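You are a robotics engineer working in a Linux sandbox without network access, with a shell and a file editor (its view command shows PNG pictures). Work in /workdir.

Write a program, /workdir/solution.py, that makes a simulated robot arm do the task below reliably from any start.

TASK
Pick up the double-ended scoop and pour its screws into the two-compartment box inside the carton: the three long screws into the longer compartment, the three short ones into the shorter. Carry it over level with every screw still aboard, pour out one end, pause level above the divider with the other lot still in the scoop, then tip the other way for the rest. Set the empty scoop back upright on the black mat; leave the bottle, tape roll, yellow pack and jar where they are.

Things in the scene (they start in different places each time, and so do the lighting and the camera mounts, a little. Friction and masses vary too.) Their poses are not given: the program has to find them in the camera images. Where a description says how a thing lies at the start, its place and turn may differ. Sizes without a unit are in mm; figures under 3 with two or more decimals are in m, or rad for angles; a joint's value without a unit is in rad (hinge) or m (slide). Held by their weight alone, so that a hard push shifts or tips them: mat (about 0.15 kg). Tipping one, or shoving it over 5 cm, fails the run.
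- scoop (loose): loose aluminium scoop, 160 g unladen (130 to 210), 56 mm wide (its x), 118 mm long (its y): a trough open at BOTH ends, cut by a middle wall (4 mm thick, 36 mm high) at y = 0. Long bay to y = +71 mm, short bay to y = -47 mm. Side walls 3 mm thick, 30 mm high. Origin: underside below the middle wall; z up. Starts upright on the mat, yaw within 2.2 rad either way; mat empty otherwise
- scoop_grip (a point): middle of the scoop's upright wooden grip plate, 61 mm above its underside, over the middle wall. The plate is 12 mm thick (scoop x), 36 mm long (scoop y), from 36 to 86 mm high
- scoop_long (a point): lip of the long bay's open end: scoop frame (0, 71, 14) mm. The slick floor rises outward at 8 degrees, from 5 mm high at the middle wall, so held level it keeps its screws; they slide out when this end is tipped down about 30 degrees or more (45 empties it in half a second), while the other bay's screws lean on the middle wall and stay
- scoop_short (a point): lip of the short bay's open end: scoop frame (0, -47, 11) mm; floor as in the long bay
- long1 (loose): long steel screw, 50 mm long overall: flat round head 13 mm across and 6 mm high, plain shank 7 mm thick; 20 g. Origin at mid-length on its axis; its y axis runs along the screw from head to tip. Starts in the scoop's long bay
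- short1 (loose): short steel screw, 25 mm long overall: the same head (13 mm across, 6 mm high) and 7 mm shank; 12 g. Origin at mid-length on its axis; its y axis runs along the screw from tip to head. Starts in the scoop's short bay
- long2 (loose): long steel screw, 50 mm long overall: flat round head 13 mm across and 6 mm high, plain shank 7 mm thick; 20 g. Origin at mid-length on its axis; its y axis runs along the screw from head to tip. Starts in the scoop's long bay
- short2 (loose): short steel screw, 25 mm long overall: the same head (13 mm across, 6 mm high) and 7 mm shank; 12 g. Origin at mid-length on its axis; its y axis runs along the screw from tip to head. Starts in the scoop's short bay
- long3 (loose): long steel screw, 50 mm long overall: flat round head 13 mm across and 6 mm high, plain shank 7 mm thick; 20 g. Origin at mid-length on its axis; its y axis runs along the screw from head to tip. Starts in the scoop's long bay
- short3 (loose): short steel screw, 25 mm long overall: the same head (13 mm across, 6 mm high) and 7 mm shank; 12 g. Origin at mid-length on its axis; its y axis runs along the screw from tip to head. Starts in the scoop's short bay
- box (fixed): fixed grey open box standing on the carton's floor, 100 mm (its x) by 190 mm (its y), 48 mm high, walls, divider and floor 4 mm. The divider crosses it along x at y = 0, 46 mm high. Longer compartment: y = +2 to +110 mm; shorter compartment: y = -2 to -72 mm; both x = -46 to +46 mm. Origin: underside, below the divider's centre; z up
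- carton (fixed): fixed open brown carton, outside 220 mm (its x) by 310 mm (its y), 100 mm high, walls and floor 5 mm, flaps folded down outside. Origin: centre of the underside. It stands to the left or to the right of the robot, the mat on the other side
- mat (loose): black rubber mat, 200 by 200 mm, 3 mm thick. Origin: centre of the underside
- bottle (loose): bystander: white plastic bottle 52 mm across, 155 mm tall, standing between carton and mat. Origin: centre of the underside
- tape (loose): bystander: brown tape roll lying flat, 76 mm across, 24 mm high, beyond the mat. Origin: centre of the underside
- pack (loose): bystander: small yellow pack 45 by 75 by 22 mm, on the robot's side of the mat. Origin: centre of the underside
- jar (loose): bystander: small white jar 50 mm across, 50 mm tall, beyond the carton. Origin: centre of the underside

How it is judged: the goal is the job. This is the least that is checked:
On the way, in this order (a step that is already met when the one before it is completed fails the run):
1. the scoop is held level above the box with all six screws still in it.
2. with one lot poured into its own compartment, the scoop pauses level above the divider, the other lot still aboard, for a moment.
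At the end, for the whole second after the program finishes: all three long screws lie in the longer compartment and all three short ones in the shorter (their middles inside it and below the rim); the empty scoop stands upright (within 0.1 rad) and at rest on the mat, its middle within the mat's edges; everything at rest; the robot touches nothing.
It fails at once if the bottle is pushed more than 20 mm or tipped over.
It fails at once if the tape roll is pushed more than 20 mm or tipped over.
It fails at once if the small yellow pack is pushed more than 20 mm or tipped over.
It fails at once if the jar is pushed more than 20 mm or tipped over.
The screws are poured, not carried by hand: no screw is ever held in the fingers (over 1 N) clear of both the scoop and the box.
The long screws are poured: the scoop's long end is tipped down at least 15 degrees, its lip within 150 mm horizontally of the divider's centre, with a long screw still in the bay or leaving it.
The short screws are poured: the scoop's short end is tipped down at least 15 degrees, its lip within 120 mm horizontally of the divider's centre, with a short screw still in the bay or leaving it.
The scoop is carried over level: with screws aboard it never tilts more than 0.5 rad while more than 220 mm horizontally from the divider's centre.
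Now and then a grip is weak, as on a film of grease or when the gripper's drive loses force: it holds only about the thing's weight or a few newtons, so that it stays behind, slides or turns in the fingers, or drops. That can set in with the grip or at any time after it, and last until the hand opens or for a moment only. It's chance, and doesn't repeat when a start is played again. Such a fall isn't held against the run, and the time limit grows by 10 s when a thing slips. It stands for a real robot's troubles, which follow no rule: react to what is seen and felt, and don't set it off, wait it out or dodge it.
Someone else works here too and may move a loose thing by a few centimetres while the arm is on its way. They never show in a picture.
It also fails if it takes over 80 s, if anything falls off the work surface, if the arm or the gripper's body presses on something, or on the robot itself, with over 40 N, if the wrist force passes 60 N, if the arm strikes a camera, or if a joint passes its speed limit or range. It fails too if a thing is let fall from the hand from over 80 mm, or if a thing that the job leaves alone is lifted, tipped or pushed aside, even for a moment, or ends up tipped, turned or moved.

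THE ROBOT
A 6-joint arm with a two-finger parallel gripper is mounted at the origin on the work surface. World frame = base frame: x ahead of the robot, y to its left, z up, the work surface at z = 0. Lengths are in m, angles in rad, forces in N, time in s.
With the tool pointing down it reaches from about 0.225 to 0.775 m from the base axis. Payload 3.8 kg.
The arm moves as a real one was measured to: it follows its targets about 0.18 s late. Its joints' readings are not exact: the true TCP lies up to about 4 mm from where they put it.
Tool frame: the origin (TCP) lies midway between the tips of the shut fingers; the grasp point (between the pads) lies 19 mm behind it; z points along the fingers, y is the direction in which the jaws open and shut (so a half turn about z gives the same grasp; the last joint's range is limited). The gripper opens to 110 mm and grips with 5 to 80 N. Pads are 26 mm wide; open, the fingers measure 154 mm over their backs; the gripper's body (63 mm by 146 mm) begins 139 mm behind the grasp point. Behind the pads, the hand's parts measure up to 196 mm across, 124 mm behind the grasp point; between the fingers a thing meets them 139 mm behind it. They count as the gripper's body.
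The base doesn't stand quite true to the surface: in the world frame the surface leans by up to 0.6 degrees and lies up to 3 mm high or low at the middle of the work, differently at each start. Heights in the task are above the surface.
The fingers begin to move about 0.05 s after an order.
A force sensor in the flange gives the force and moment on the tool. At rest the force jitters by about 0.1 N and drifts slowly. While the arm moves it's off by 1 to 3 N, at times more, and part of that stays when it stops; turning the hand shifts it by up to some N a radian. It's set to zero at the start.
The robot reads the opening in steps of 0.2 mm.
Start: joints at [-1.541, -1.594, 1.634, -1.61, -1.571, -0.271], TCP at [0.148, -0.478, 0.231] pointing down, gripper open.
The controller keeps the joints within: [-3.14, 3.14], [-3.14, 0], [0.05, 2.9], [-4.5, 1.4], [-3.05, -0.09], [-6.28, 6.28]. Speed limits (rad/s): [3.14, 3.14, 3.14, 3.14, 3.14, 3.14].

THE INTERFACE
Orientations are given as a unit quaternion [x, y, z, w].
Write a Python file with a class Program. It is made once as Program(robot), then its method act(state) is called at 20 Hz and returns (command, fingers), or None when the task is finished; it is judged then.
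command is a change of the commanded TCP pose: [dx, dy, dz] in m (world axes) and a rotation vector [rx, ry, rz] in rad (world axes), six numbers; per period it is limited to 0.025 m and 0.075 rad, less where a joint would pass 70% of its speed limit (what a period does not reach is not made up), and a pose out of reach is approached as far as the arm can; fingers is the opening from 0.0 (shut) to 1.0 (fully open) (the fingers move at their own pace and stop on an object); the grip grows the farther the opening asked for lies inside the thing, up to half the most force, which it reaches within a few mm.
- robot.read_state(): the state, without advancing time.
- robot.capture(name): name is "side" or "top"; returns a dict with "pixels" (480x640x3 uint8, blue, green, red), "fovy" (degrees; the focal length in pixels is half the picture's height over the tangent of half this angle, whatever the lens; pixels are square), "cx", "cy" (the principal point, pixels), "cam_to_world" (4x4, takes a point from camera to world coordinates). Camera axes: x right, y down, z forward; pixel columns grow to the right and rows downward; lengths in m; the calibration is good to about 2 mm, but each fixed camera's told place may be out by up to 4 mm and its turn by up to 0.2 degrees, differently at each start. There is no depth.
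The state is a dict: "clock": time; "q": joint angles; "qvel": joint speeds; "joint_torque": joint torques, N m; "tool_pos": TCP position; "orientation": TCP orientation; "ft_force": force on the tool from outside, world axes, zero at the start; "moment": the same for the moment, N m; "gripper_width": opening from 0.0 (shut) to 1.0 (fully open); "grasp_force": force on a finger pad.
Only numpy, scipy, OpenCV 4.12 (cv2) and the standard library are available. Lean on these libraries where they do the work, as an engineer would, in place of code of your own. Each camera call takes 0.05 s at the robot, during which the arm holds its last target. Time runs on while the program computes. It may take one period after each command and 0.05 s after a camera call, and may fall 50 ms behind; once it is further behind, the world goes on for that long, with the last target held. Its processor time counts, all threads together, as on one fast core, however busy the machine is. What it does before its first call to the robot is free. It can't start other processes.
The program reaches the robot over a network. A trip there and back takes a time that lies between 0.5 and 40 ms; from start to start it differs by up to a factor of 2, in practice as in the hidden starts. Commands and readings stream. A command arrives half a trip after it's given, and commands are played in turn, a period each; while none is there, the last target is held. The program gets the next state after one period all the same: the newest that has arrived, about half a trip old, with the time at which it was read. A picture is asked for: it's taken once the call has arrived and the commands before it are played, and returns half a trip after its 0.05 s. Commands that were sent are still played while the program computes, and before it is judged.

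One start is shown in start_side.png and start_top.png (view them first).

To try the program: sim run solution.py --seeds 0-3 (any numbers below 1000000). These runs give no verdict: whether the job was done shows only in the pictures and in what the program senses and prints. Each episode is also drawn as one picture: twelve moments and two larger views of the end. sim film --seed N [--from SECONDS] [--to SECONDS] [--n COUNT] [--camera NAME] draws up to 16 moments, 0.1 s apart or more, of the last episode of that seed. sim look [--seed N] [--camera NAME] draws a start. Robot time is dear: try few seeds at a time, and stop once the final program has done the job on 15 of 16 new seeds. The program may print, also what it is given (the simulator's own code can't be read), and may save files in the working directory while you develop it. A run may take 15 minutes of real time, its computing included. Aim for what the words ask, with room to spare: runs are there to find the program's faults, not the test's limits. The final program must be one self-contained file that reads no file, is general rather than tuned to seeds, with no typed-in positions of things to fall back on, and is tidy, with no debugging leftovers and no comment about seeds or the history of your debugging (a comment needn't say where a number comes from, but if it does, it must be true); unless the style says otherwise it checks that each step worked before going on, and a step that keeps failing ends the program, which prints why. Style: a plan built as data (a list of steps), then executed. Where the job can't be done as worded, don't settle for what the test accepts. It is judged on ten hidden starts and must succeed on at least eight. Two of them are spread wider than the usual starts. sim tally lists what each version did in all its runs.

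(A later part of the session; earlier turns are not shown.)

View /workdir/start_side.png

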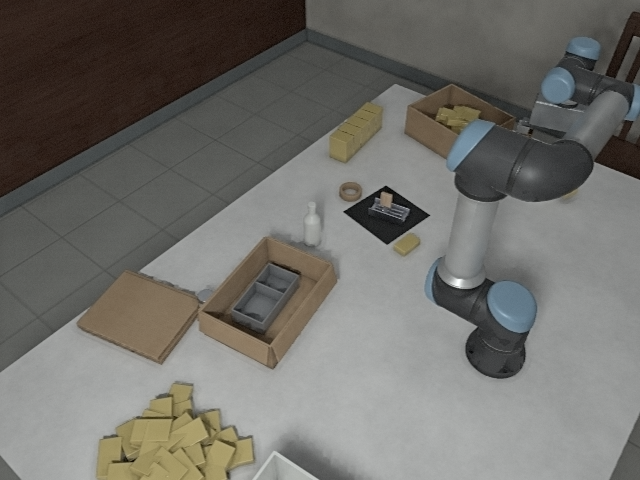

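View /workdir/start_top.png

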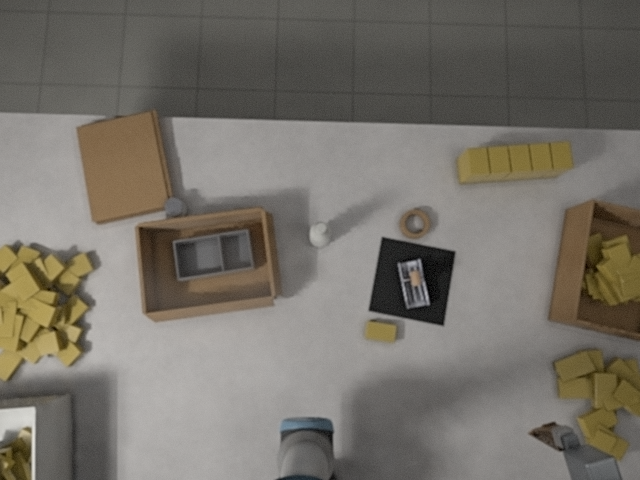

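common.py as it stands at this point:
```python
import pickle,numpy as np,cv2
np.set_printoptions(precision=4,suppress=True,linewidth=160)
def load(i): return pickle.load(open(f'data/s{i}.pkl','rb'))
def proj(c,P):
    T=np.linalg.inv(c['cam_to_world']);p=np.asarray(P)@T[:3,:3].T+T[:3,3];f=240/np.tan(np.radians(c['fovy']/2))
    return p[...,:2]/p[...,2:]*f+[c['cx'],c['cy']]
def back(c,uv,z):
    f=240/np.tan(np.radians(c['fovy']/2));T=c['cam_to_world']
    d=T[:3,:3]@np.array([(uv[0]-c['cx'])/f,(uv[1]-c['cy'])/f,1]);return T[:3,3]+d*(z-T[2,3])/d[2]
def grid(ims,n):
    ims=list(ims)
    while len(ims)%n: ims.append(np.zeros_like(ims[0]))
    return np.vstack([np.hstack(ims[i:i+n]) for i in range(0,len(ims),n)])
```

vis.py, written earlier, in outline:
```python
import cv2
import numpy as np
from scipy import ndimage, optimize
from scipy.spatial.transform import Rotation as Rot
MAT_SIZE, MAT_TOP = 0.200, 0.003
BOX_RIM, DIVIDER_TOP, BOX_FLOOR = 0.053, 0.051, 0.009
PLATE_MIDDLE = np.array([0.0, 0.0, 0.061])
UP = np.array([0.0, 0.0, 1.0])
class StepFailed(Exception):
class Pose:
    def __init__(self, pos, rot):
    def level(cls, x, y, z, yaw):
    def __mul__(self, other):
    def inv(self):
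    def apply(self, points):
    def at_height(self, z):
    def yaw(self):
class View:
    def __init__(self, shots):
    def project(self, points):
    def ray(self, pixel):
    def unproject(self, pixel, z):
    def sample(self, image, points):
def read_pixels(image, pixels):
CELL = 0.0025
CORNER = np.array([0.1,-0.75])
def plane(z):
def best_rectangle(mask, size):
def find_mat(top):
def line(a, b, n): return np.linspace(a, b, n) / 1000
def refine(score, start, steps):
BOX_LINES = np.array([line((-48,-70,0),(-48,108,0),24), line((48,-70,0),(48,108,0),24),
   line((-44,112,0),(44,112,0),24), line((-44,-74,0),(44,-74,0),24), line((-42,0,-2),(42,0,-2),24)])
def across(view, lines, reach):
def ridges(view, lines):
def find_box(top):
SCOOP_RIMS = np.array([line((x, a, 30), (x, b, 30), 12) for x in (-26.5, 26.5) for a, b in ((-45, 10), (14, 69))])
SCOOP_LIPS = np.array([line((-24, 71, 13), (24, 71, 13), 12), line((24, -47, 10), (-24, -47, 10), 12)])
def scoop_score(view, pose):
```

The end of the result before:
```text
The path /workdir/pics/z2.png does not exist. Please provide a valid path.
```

```bash
cd /workdir; mkdir -p log; cp vis.py t1.py; cat >> t1.py <<'E'
import pickle
GRIP=Pose([0,0,0.046],Rot.from_matrix([[0,1,0],[1,0,0],[0,0,-1]]))
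def blend(a,b,s): return Pose(a.pos+(b.pos-a.pos)*s,Rot.from_rotvec((b.rot*a.rot.inv()).as_rotvec()*s)*a.rot)
class Program:
    def __init__(s,robot):
        s.r=robot;s.g=s.run();s.f=1.;s.L=[];s.I=[];s.tag='';s.cmd=None
    def act(s,st):
        s.st=st
        if s.cmd is None: s.cmd=Pose(st['tool_pos'],Rot.from_quat(st['orientation']))
        s.L.append(dict(st,tag=s.tag,cmd=s.cmd.pos))
        p=next(s.g,None)
        if p is None:
            pickle.dump((s.L,s.I),open('/workdir/log/t_%d.pkl'%round(s.box.pos[1]*1000),'wb'));return None
        d=np.r_[p.pos-s.cmd.pos,(p.rot*s.cmd.rot.inv()).as_rotvec()];s.cmd=p
        return d,s.f
    def path(s,f,T):
        for u in np.linspace(0,1,int(T*20)+1)[1:]: yield f(u**3*(10-15*u+6*u*u))
    def go(s,b,T):
        a=s.cmd;yield from s.path(lambda u:blend(a,b,u),T)
    def snap(s,tag,n=10):
        for _ in range(n): yield s.cmd
        s.tag=tag;s.I.append((tag,s.st,s.r.capture('top'),s.r.capture('side')))
    def run(s):
        yield from s.snap('start',1)
        v=View([s.I[0][2]]);mat,_=find_mat(v);box=s.box=find_box(v)[0];R=[]
        for c,a in plate_blobs(v):
            p=v.unproject(c,.064)
            if np.abs(mat.inv().apply(p)[:2]).max()>.1: continue
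            ys=np.arange(0,6.28,.06);y=ys[np.argmax([scoop_score(v,Pose.level(*p[:2],.003,y)) for y in ys])]
            R.append(refine(lambda q:scoop_score(v,Pose.level(*q[:2],.003,q[2]))-np.sum((q[:2]-p[:2])**2)/.015**2,(*p[:2],y),(.002,.002,.03)))
        q=max(R,key=lambda r:r[0])[1];S=Pose.level(*q[:2],.003,q[2])
        G=min([GRIP,GRIP*Pose.level(0,0,0,np.pi)],key=lambda g:((S*g).rot*s.cmd.rot.inv()).magnitude())
        s.f=.55
        yield from s.go((S*G).at_height(.23),2.5);yield from s.snap('high')
        yield from s.go((S*G).at_height(.14),.8);yield from s.snap('hover')
        yield from s.go(S*G,1);yield from s.snap('down')
        for f in np.linspace(.55,0,20): s.f=f;yield s.cmd
        yield from s.snap('closed')
        yield from s.go(S.at_height(.025)*G,.6);yield from s.snap('lift')
        yield from s.go(S.at_height(.185)*G,1);yield from s.snap('up')
        yield from s.go(box.at_height(.185)*G,2.5)
        yield from s.go(box.at_height(.075)*G,1);yield from s.snap('over')
        for n,lip,y,sg in(('long',np.array([0,.071,.014]),.042,-1),('short',np.array([0,-.047,.011]),-.028,1)):
            def f(u):
                r=Rot.from_euler('x',sg*u*.87);t=(lip+[0,0,.075])*(1-u)+u*np.array([0,y,.058])
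                return box.at_height(0)*Pose(t-r.apply(lip),r)*G
            yield from s.path(f,2.5);yield from s.snap(n,16)
            yield from s.path(lambda u:f(1-u),1.5);yield from s.snap(n+'back',16)
        yield from s.go(box.at_height(.185)*G,1);yield from s.snap('up2')
        yield from s.go(S.at_height(.185)*G,2.2)
        yield from s.go(S.at_height(.015)*G,1);yield from s.snap('low')
        f0=s.st['ft_force'][2]
        while s.st['ft_force'][2]-f0<4 and s.cmd.pos[2]>.04: yield s.cmd.at_height(s.cmd.pos[2]-.0005)
        yield from s.snap('touch')
        s.f=.55;yield from s.snap('open')
        yield from s.go(s.cmd.at_height(.23),1);yield from s.snap('end')
E
sim run t1.py --seeds 2-3; ls log pics
```

```text
seed 2: ran (37.76 s, 0.05 s of it while the program computed)
  peaks (forces smoothed over 0.04 s; joint_speed as a share of its limit): {'wrist_N': 29.45, 'joint_speed': 0.46}
seed 3: ran (37.61 s, 0.07 s of it while the program computed)
  peaks (forces smoothed over 0.04 s; joint_speed as a share of its limit): {'wrist_N': 36.94, 'joint_speed': 0.52}
seed 2 drawn, picture: /workdir/pics/film_22_2.png
seed 3 drawn, picture: /workdir/pics/film_22_3.png
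2 run
log:
t_-389.pkl
t_143.pkl

pics:
film_22_2.png
film_22_3.png
look_1.png
look_2.png
m_side0.png
m_side1.png
m_top0.png
m_top1.png
z.png
```

```bash
cd /workdir; cat > show.py <<'E'
from common import *
from vis import Rot
import sys
for k,n in enumerate(sys.argv[1:]):
    L,I=pickle.load(open(n,'rb'));ims=[]
    for tag,st,t,s in I:
        R=Rot.from_quat(st['orientation']);c=[l for l in L if l['clock']==st['clock']][0]['cmd']
        print('%-9s'%tag,round(st['clock'],1),((st['tool_pos']-c)*1e3).round(1),round(st['tool_pos'][2],4),st['ft_force'].round(2),st['moment'].round(3),R.inv().apply(st['moment']).round(3),round(st['grasp_force'],1),round(st['gripper_width']*110,1))
        if tag in('start','closed','up2','touch','open'):continue
        P=st['tool_pos'].copy()
        if tag in('high','hover','end'):P[2]=.08
        for c in(t,s):
            im=cv2.resize(cv2.getRectSubPix(c['pixels'],(106,106),tuple(np.round(proj(c,P))+.5)),None,fx=3,fy=3,interpolation=cv2.INTER_CUBIC)
            cv2.putText(im,tag,(3,15),0,.5,(0,255,0));ims.append(im)
    cv2.imwrite(f'pics/v{k}.png',grid(ims,6))
E
python3 show.py log/t_-389.pkl log/t_143.pkl
```

View /workdir/pics/v0.png

View /workdir/pics/v1.png

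View /workdir/pics/film_22_3.png

```text
start     0.0 [-0. -0.  0.] 0.2311 [-0.04  0.01 -0.01] [-0.003 -0.002 -0.003] [-0.001 -0.004  0.003] 0.0 110.1
high      3.2 [-10.1 -19.1   0.1] 0.2301 [-0.56  0.84 -0.59] [-0.005 -0.038  0.006] [ 0.01  -0.037 -0.006] 0.0 60.4
hover     4.6 [-10.1 -19.1   0.1] 0.1401 [0.64 2.37 1.53] [ 0.01  -0.018 -0.009] [-0.008 -0.019  0.009] 0.0 60.4
down      6.3 [-10.1 -19.1   0.1] 0.0491 [-0.03  1.96  0.44] [ 0.006 -0.025  0.002] [-0.003 -0.026 -0.002] 0.0 60.4
closed    7.9 [-10.3 -19.1  -0.2] 0.0488 [-0.92  2.15 -3.08] [ 0.001 -0.048  0.015] [ 0.005 -0.048 -0.015] 40.0 10.0
lift      9.1 [-10.3 -19.1  -0.2] 0.0708 [ 0.32  1.71 -3.18] [-0.009 -0.031 -0.007] [ 0.013 -0.03   0.007] 40.0 10.0
up        10.7 [-10.2 -19.1  -0.2] 0.2308 [-0.26  1.77 -3.63] [ 0.01  -0.032  0.011] [-0.005 -0.033 -0.011] 40.0 10.0
over      14.9 [-10.2 -18.9  -0.2] 0.1208 [-0.1  -0.72 -2.69] [ 0.004 -0.024 -0.012] [-0.023  0.008  0.012] 40.0 10.0
long      18.3 [-10.1 -19.   -0.3] 0.1326 [-0.2  -0.47 -1.57] [ 2.596 -0.471 -0.01 ] [-0.014  2.638  0.029] 40.0 9.8
longback  20.7 [-10.1 -18.9  -0.2] 0.1208 [-1.04 -0.97 -3.11] [ 0.004 -0.019 -0.019] [-0.018  0.007  0.019] 40.0 9.8
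short     24.2 [-10.1 -19.1  -0.1] 0.1163 [-0.74 -0.85 -2.15] [-2.47   0.419 -0.02 ] [-0.015 -2.505  0.014] 40.0 9.8
shortback 26.6 [-10.1 -19.   -0.1] 0.1209 [-0.02 -1.95 -1.74] [ 0.007 -0.015 -0.029] [-0.013  0.009  0.029] 40.0 9.8
up2       28.2 [-10.1 -19.   -0.2] 0.2308 [ 0.25 -0.6  -2.34] [ 0.015 -0.014 -0.015] [-0.011  0.018  0.015] 40.0 9.8
low       32.0 [-10.2 -19.1  -0.1] 0.0609 [-0.76  2.16 -1.95] [ 0.001 -0.041  0.01 ] [ 0.003 -0.041 -0.01 ] 40.0 9.8
touch     34.1 [-10.2 -19.2   1. ] 0.048 [-15.13  -1.88  25.9 ] [-0.799  4.637  0.018] [ 0.311  4.695 -0.021] 40.0 10.0
open      34.7 [-10.1 -19.1   0.1] 0.0471 [-0.21  1.7  -0.07] [-0.004 -0.021 -0.   ] [ 0.006 -0.02   0.   ] 0.0 60.4
end       36.3 [-10.1 -19.1  -0. ] 0.23 [-1.19  2.26 -0.54] [-0.014 -0.032  0.018] [ 0.018 -0.03  -0.018] 0.0 60.4
start     0.1 [-0.  0. -0.] 0.2311 [ 0.03 -0.08  0.19] [ 0.005 -0.002  0.006] [-0.003  0.005 -0.006] 0.0 110.1
high      3.2 [-0. -0.  0.] 0.23 [ 0.36 -2.85 -1.12] [-0.035 -0.008 -0.014] [-0.034 -0.012  0.014] 0.0 60.4
hover     4.7 [-0. -0.  0.] 0.14 [-0.61 -2.1   0.07] [-0.022 -0.017 -0.012] [-0.027  0.002  0.012] 0.0 60.4
down      6.3 [-0. -0.  0.] 0.049 [ 0.37 -1.25 -0.26] [-0.009 -0.016 -0.009] [-0.016  0.009  0.009] 0.0 60.4
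closed    7.9 [ 0.1 -0.1  0.1] 0.0491 [ 0.4  -1.46 -0.32] [-0.163 -0.254  0.039] [-0.274  0.127 -0.039] 40.0 10.3
lift      9.1 [-0.2  0.1 -0.2] 0.0708 [ 0.27 -1.54 -4.2 ] [-0.046 -0.008 -0.013] [-0.043 -0.018  0.013] 40.0 10.0
up        10.7 [-0.1  0.1 -0.3] 0.2307 [ 0.06 -1.86 -4.27] [-0.047  0.004 -0.009] [-0.037 -0.029  0.009] 40.0 10.0
over      14.9 [-0.2 -0.  -0.2] 0.1208 [-0.87 -0.58 -3.46] [-0.026 -0.031  0.007] [-0.03  -0.027 -0.007] 40.0 10.0
long      18.3 [-0.1  0.  -0.2] 0.1327 [ 0.52 -0.99 -3.26] [2.535 0.02  0.026] [-0.044  2.535  0.01 ] 40.0 10.0
longback  20.7 [-0.1 -0.  -0.2] 0.1208 [-0.78 -0.42 -2.41] [-0.004 -0.028  0.005] [-0.028 -0.005 -0.005] 40.0 10.0
short     24.1 [-0.1 -0.1 -0.1] 0.1163 [ 0.43 -0.52 -2.2 ] [-2.448 -0.06  -0.031] [-0.028 -2.449  0.015] 40.0 10.0
shortback 26.5 [-0.1  0.  -0.2] 0.1208 [ 0.52 -0.7  -2.86] [-0.032 -0.037 -0.004] [-0.036 -0.032  0.004] 40.0 10.0
up2       28.2 [-0.1 -0.  -0.2] 0.2308 [-0.14 -1.45 -2.72] [-0.024 -0.034 -0.006] [-0.033 -0.025  0.006] 40.0 10.0
low       32.0 [-0.1  0.1 -0.1] 0.0609 [ 0.62 -2.08 -1.98] [-0.035 -0.012 -0.013] [-0.035 -0.009  0.013] 40.0 10.0
touch     34.0 [0.4 0.  1.4] 0.0489 [-11.44   8.32  32.15] [3.468 3.838 0.039] [ 4.988 -1.371 -0.037] 40.0 10.0
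open      34.6 [-0. -0.  0.] 0.0475 [ 0.56 -1.51 -0.81] [-0.02  -0.016 -0.013] [-0.026  0.003  0.013] 0.0 60.4
end       36.2 [-0.   0.  -0.1] 0.2299 [-0.14 -1.66 -1.72] [-0.035  0.007 -0.02 ] [-0.026 -0.024  0.02 ] 0.0 60.4
```

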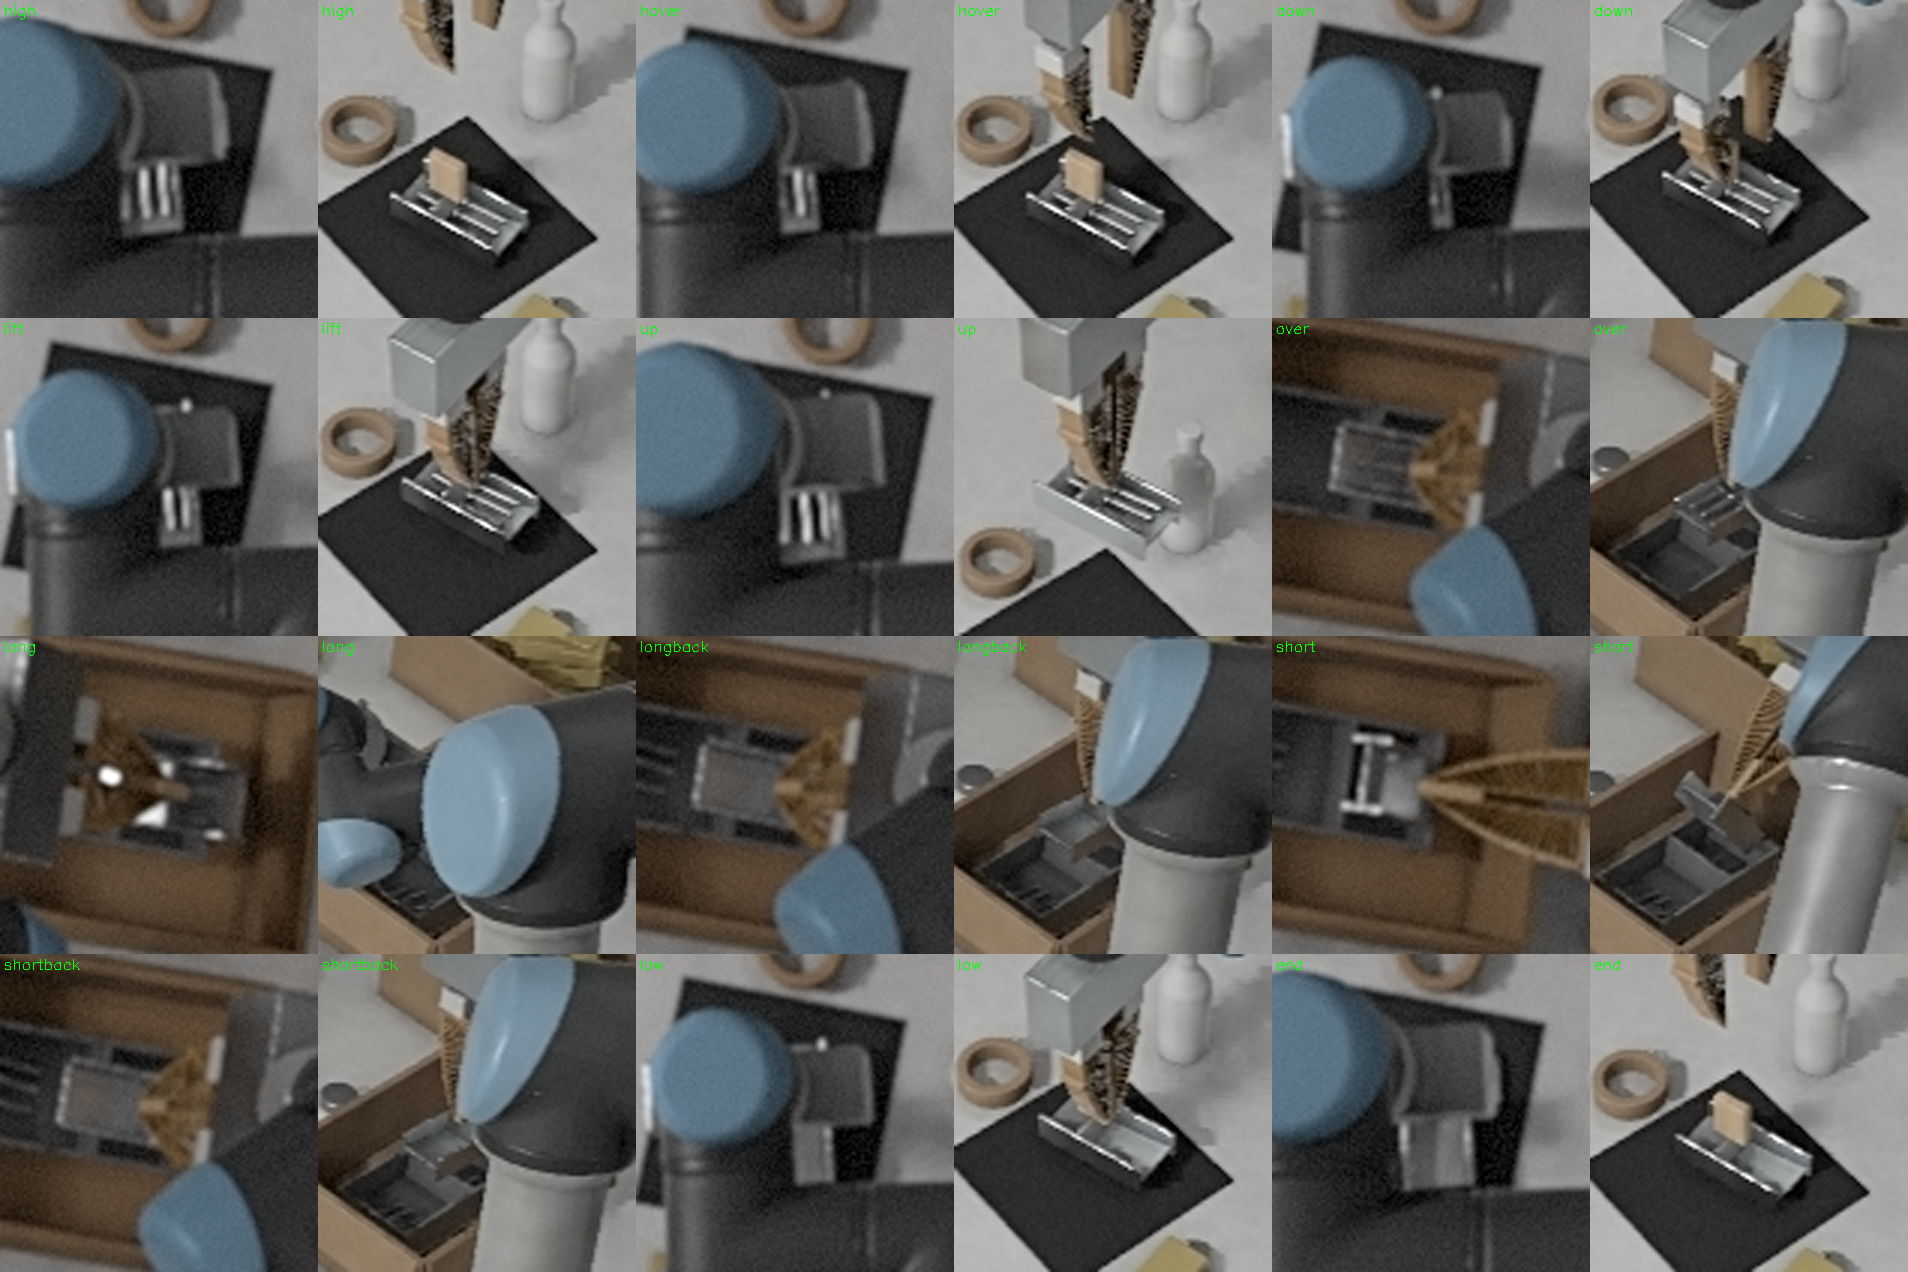

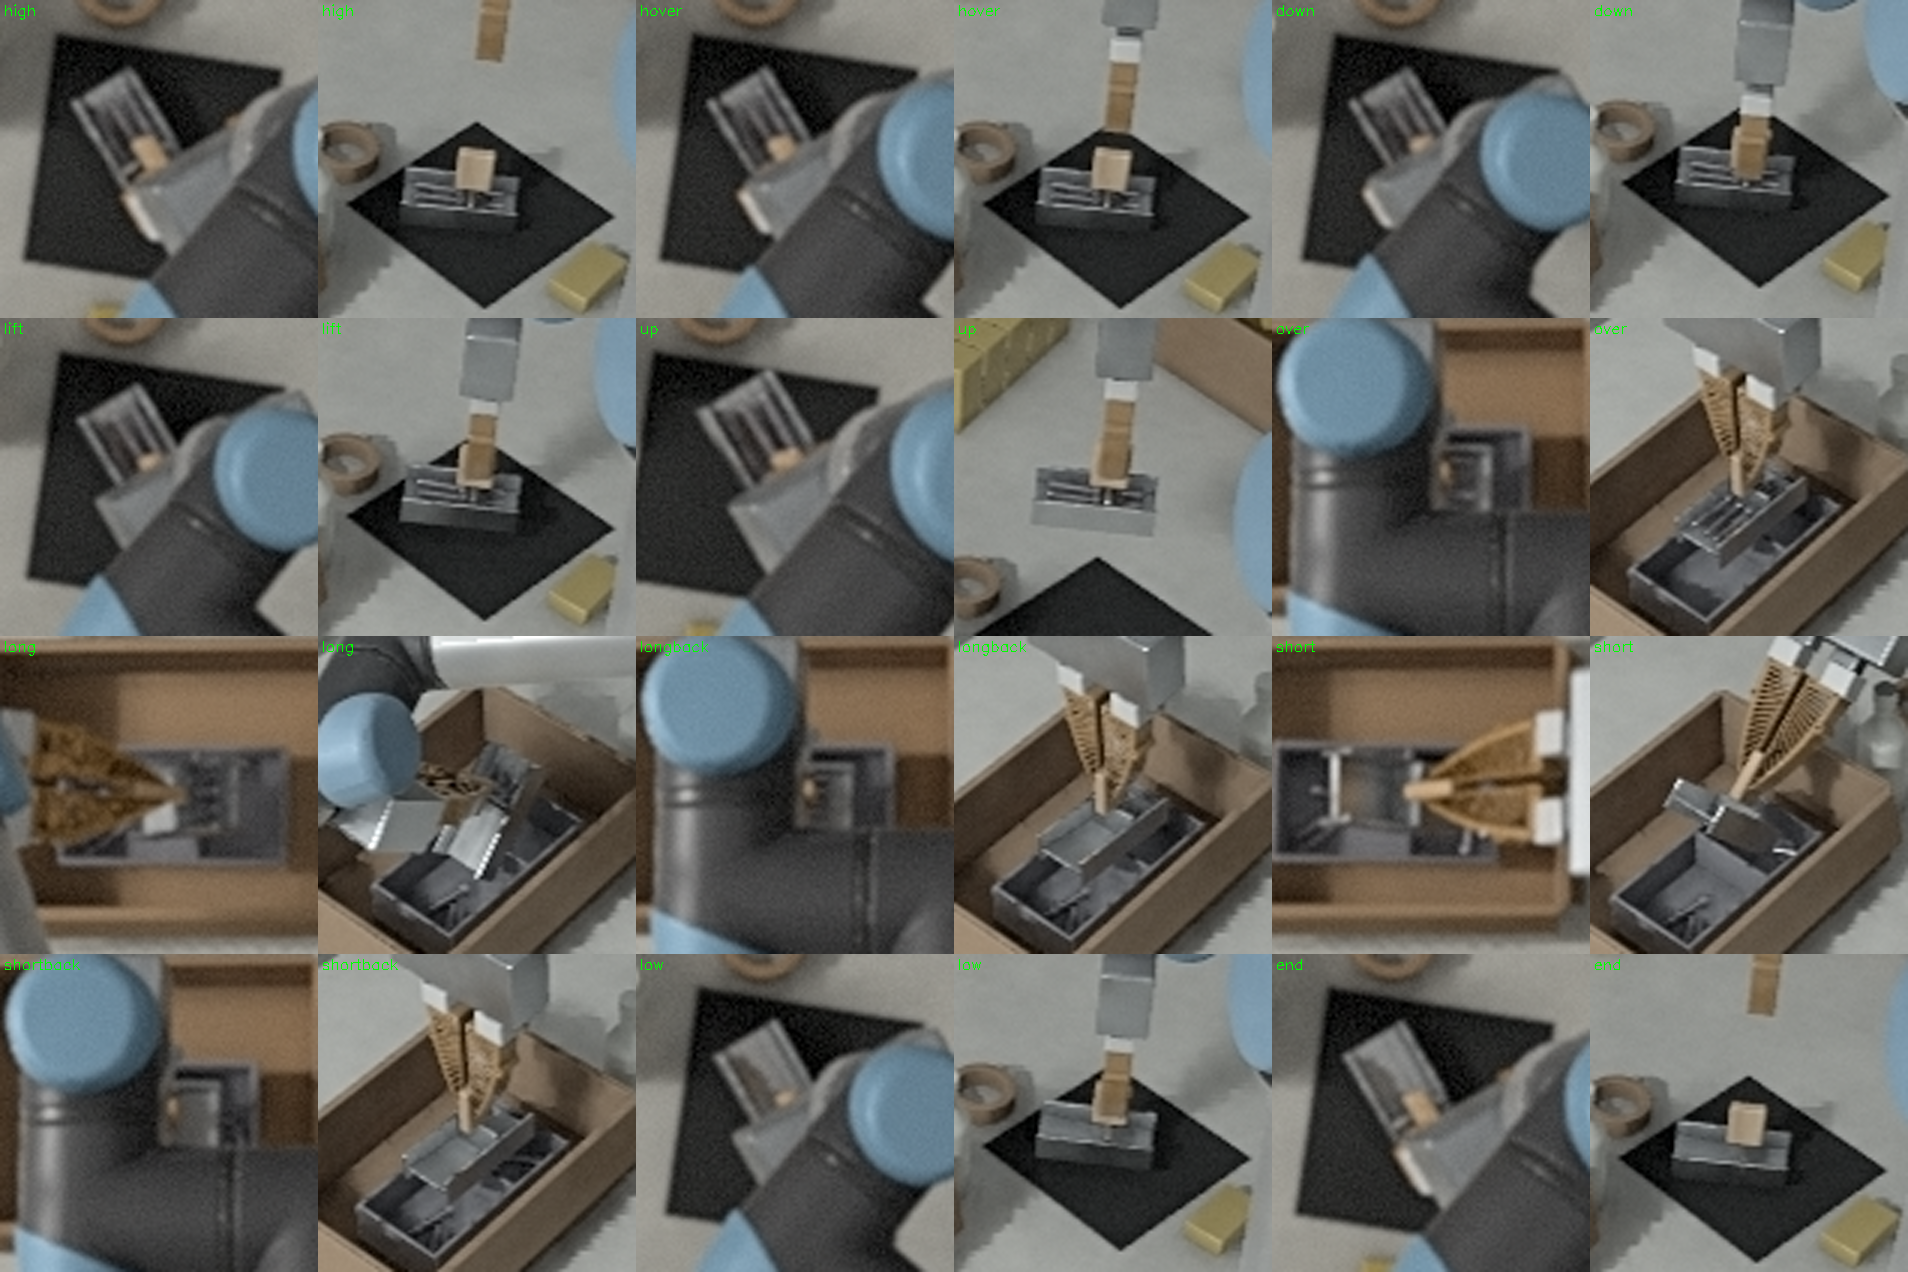

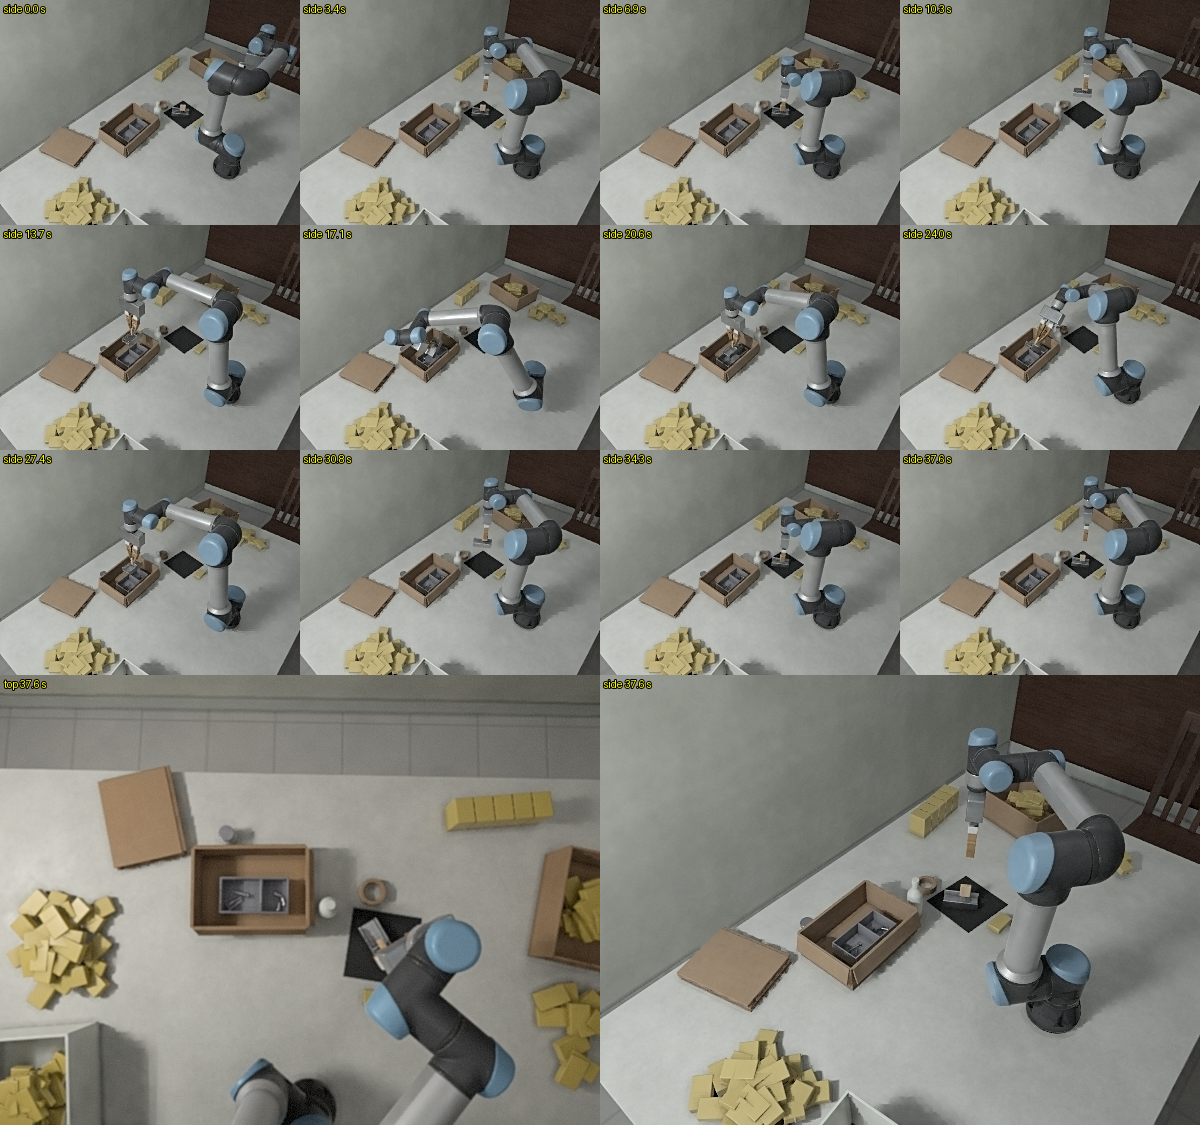

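```bash
cd /workdir; cat > plot.py <<'E'
import numpy as np,cv2
def plot(x,ys,title='',w=620,h=300):
    im=np.full((h,w,3),255,np.uint8);x=np.array(x);ys=np.array(ys).reshape(len(x),-1);lo,hi=ys.min(),ys.max()+1e-9
    for y,c in zip(ys.T,[(0,0,255),(0,150,0),(255,0,0),(0,0,0)]):
        cv2.polylines(im,[np.c_[(x-x.min())/np.ptp(x)*(w-20)+10,h-10-(y-lo)/(hi-lo)*(h-35)].astype(np.int32)],False,c,1,cv2.LINE_AA)
    cv2.putText(im,'%s x %.1f..%.1f y %.3f..%.3f'%(title,x.min(),x.max(),lo,hi),(5,15),0,.5,(0,0,0));return im
E
python3 - <<'E'
from common import *
from plot import plot
from vis import Rot
ims=[]
for n in('-389','143'):
    L,I=pickle.load(open(f'log/t_{n}.pkl','rb'))
    for tags in(('over','long'),('longback','short')):
        l=[s for s in L if s['tag'] in tags];R=Rot.from_quat([s['orientation'] for s in l])
        th=np.arcsin(R.apply([1,0,0])[:,2]);M=R.inv().apply([s['moment'] for s in l])[:,1];b=np.array([s['tag']==tags[1] for s in l])
        A=np.c_[np.sin(th),np.ones(len(th))];c=np.linalg.lstsq(A[b],M[b])[0];print(c)
        ims+=[plot(np.degrees(abs(th)),(M-A@c),'res'),plot([s['clock'] for s in l],M-A@c),plot([s['clock'] for s in l],[s['ft_force'] for s in l],'F')]
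cv2.imwrite('pics/p.png',grid(ims,3))
print(np.array([s['q'] for s in L[::40]]))
E
```

View /workdir/pics/p.png

```text
[-3.5197 -0.0196]
[-3.4146  0.0556]
[-3.4381 -0.0409]
[-3.2929  0.0099]
[[-1.5413 -1.5943  1.6338 -1.6103 -1.5708 -0.2713]
 [-0.8271 -1.6776  1.7135 -1.6066 -1.5707  1.5439]
 [-0.6865 -1.5934  1.863  -1.84   -1.5708  1.8878]
 [-0.6865 -1.5024  2.0281 -2.0964 -1.5708  1.8878]
 [-0.6865 -1.5262  1.9979 -2.0422 -1.5708  1.8878]
 [-0.6865 -1.6261  1.665  -1.609  -1.5708  1.8878]
 [-0.0492 -1.416   1.4433 -1.5975 -1.5707  1.6116]
 [ 0.0162 -1.3235  1.6157 -1.8624 -1.5708  1.5651]
 [ 0.4157 -1.037   1.3381 -1.5105 -2.2722  2.0986]
 [ 0.3473 -1.1202  1.4073 -1.6304 -2.1447  1.9659]
 [ 0.0087 -1.3258  1.6182 -1.8624 -1.5584  1.5575]
 [-0.4602 -1.2196  1.684  -1.54   -0.8343  0.8943]
 [-0.1156 -1.3462  1.6536 -1.8417 -1.3608  1.4273]
 [ 0.0162 -1.36    1.4375 -1.6484 -1.5708  1.5651]
 [-0.3584 -1.5771  1.6171 -1.6103 -1.5708  1.7658]
 [-0.6866 -1.5201  2.0053 -2.055  -1.5708  1.8878]
 [-0.6861 -1.5027  2.0292 -2.0989 -1.5706  1.8878]
 [-0.6866 -1.6262  1.6684 -1.6131 -1.5708  1.8878]]
```

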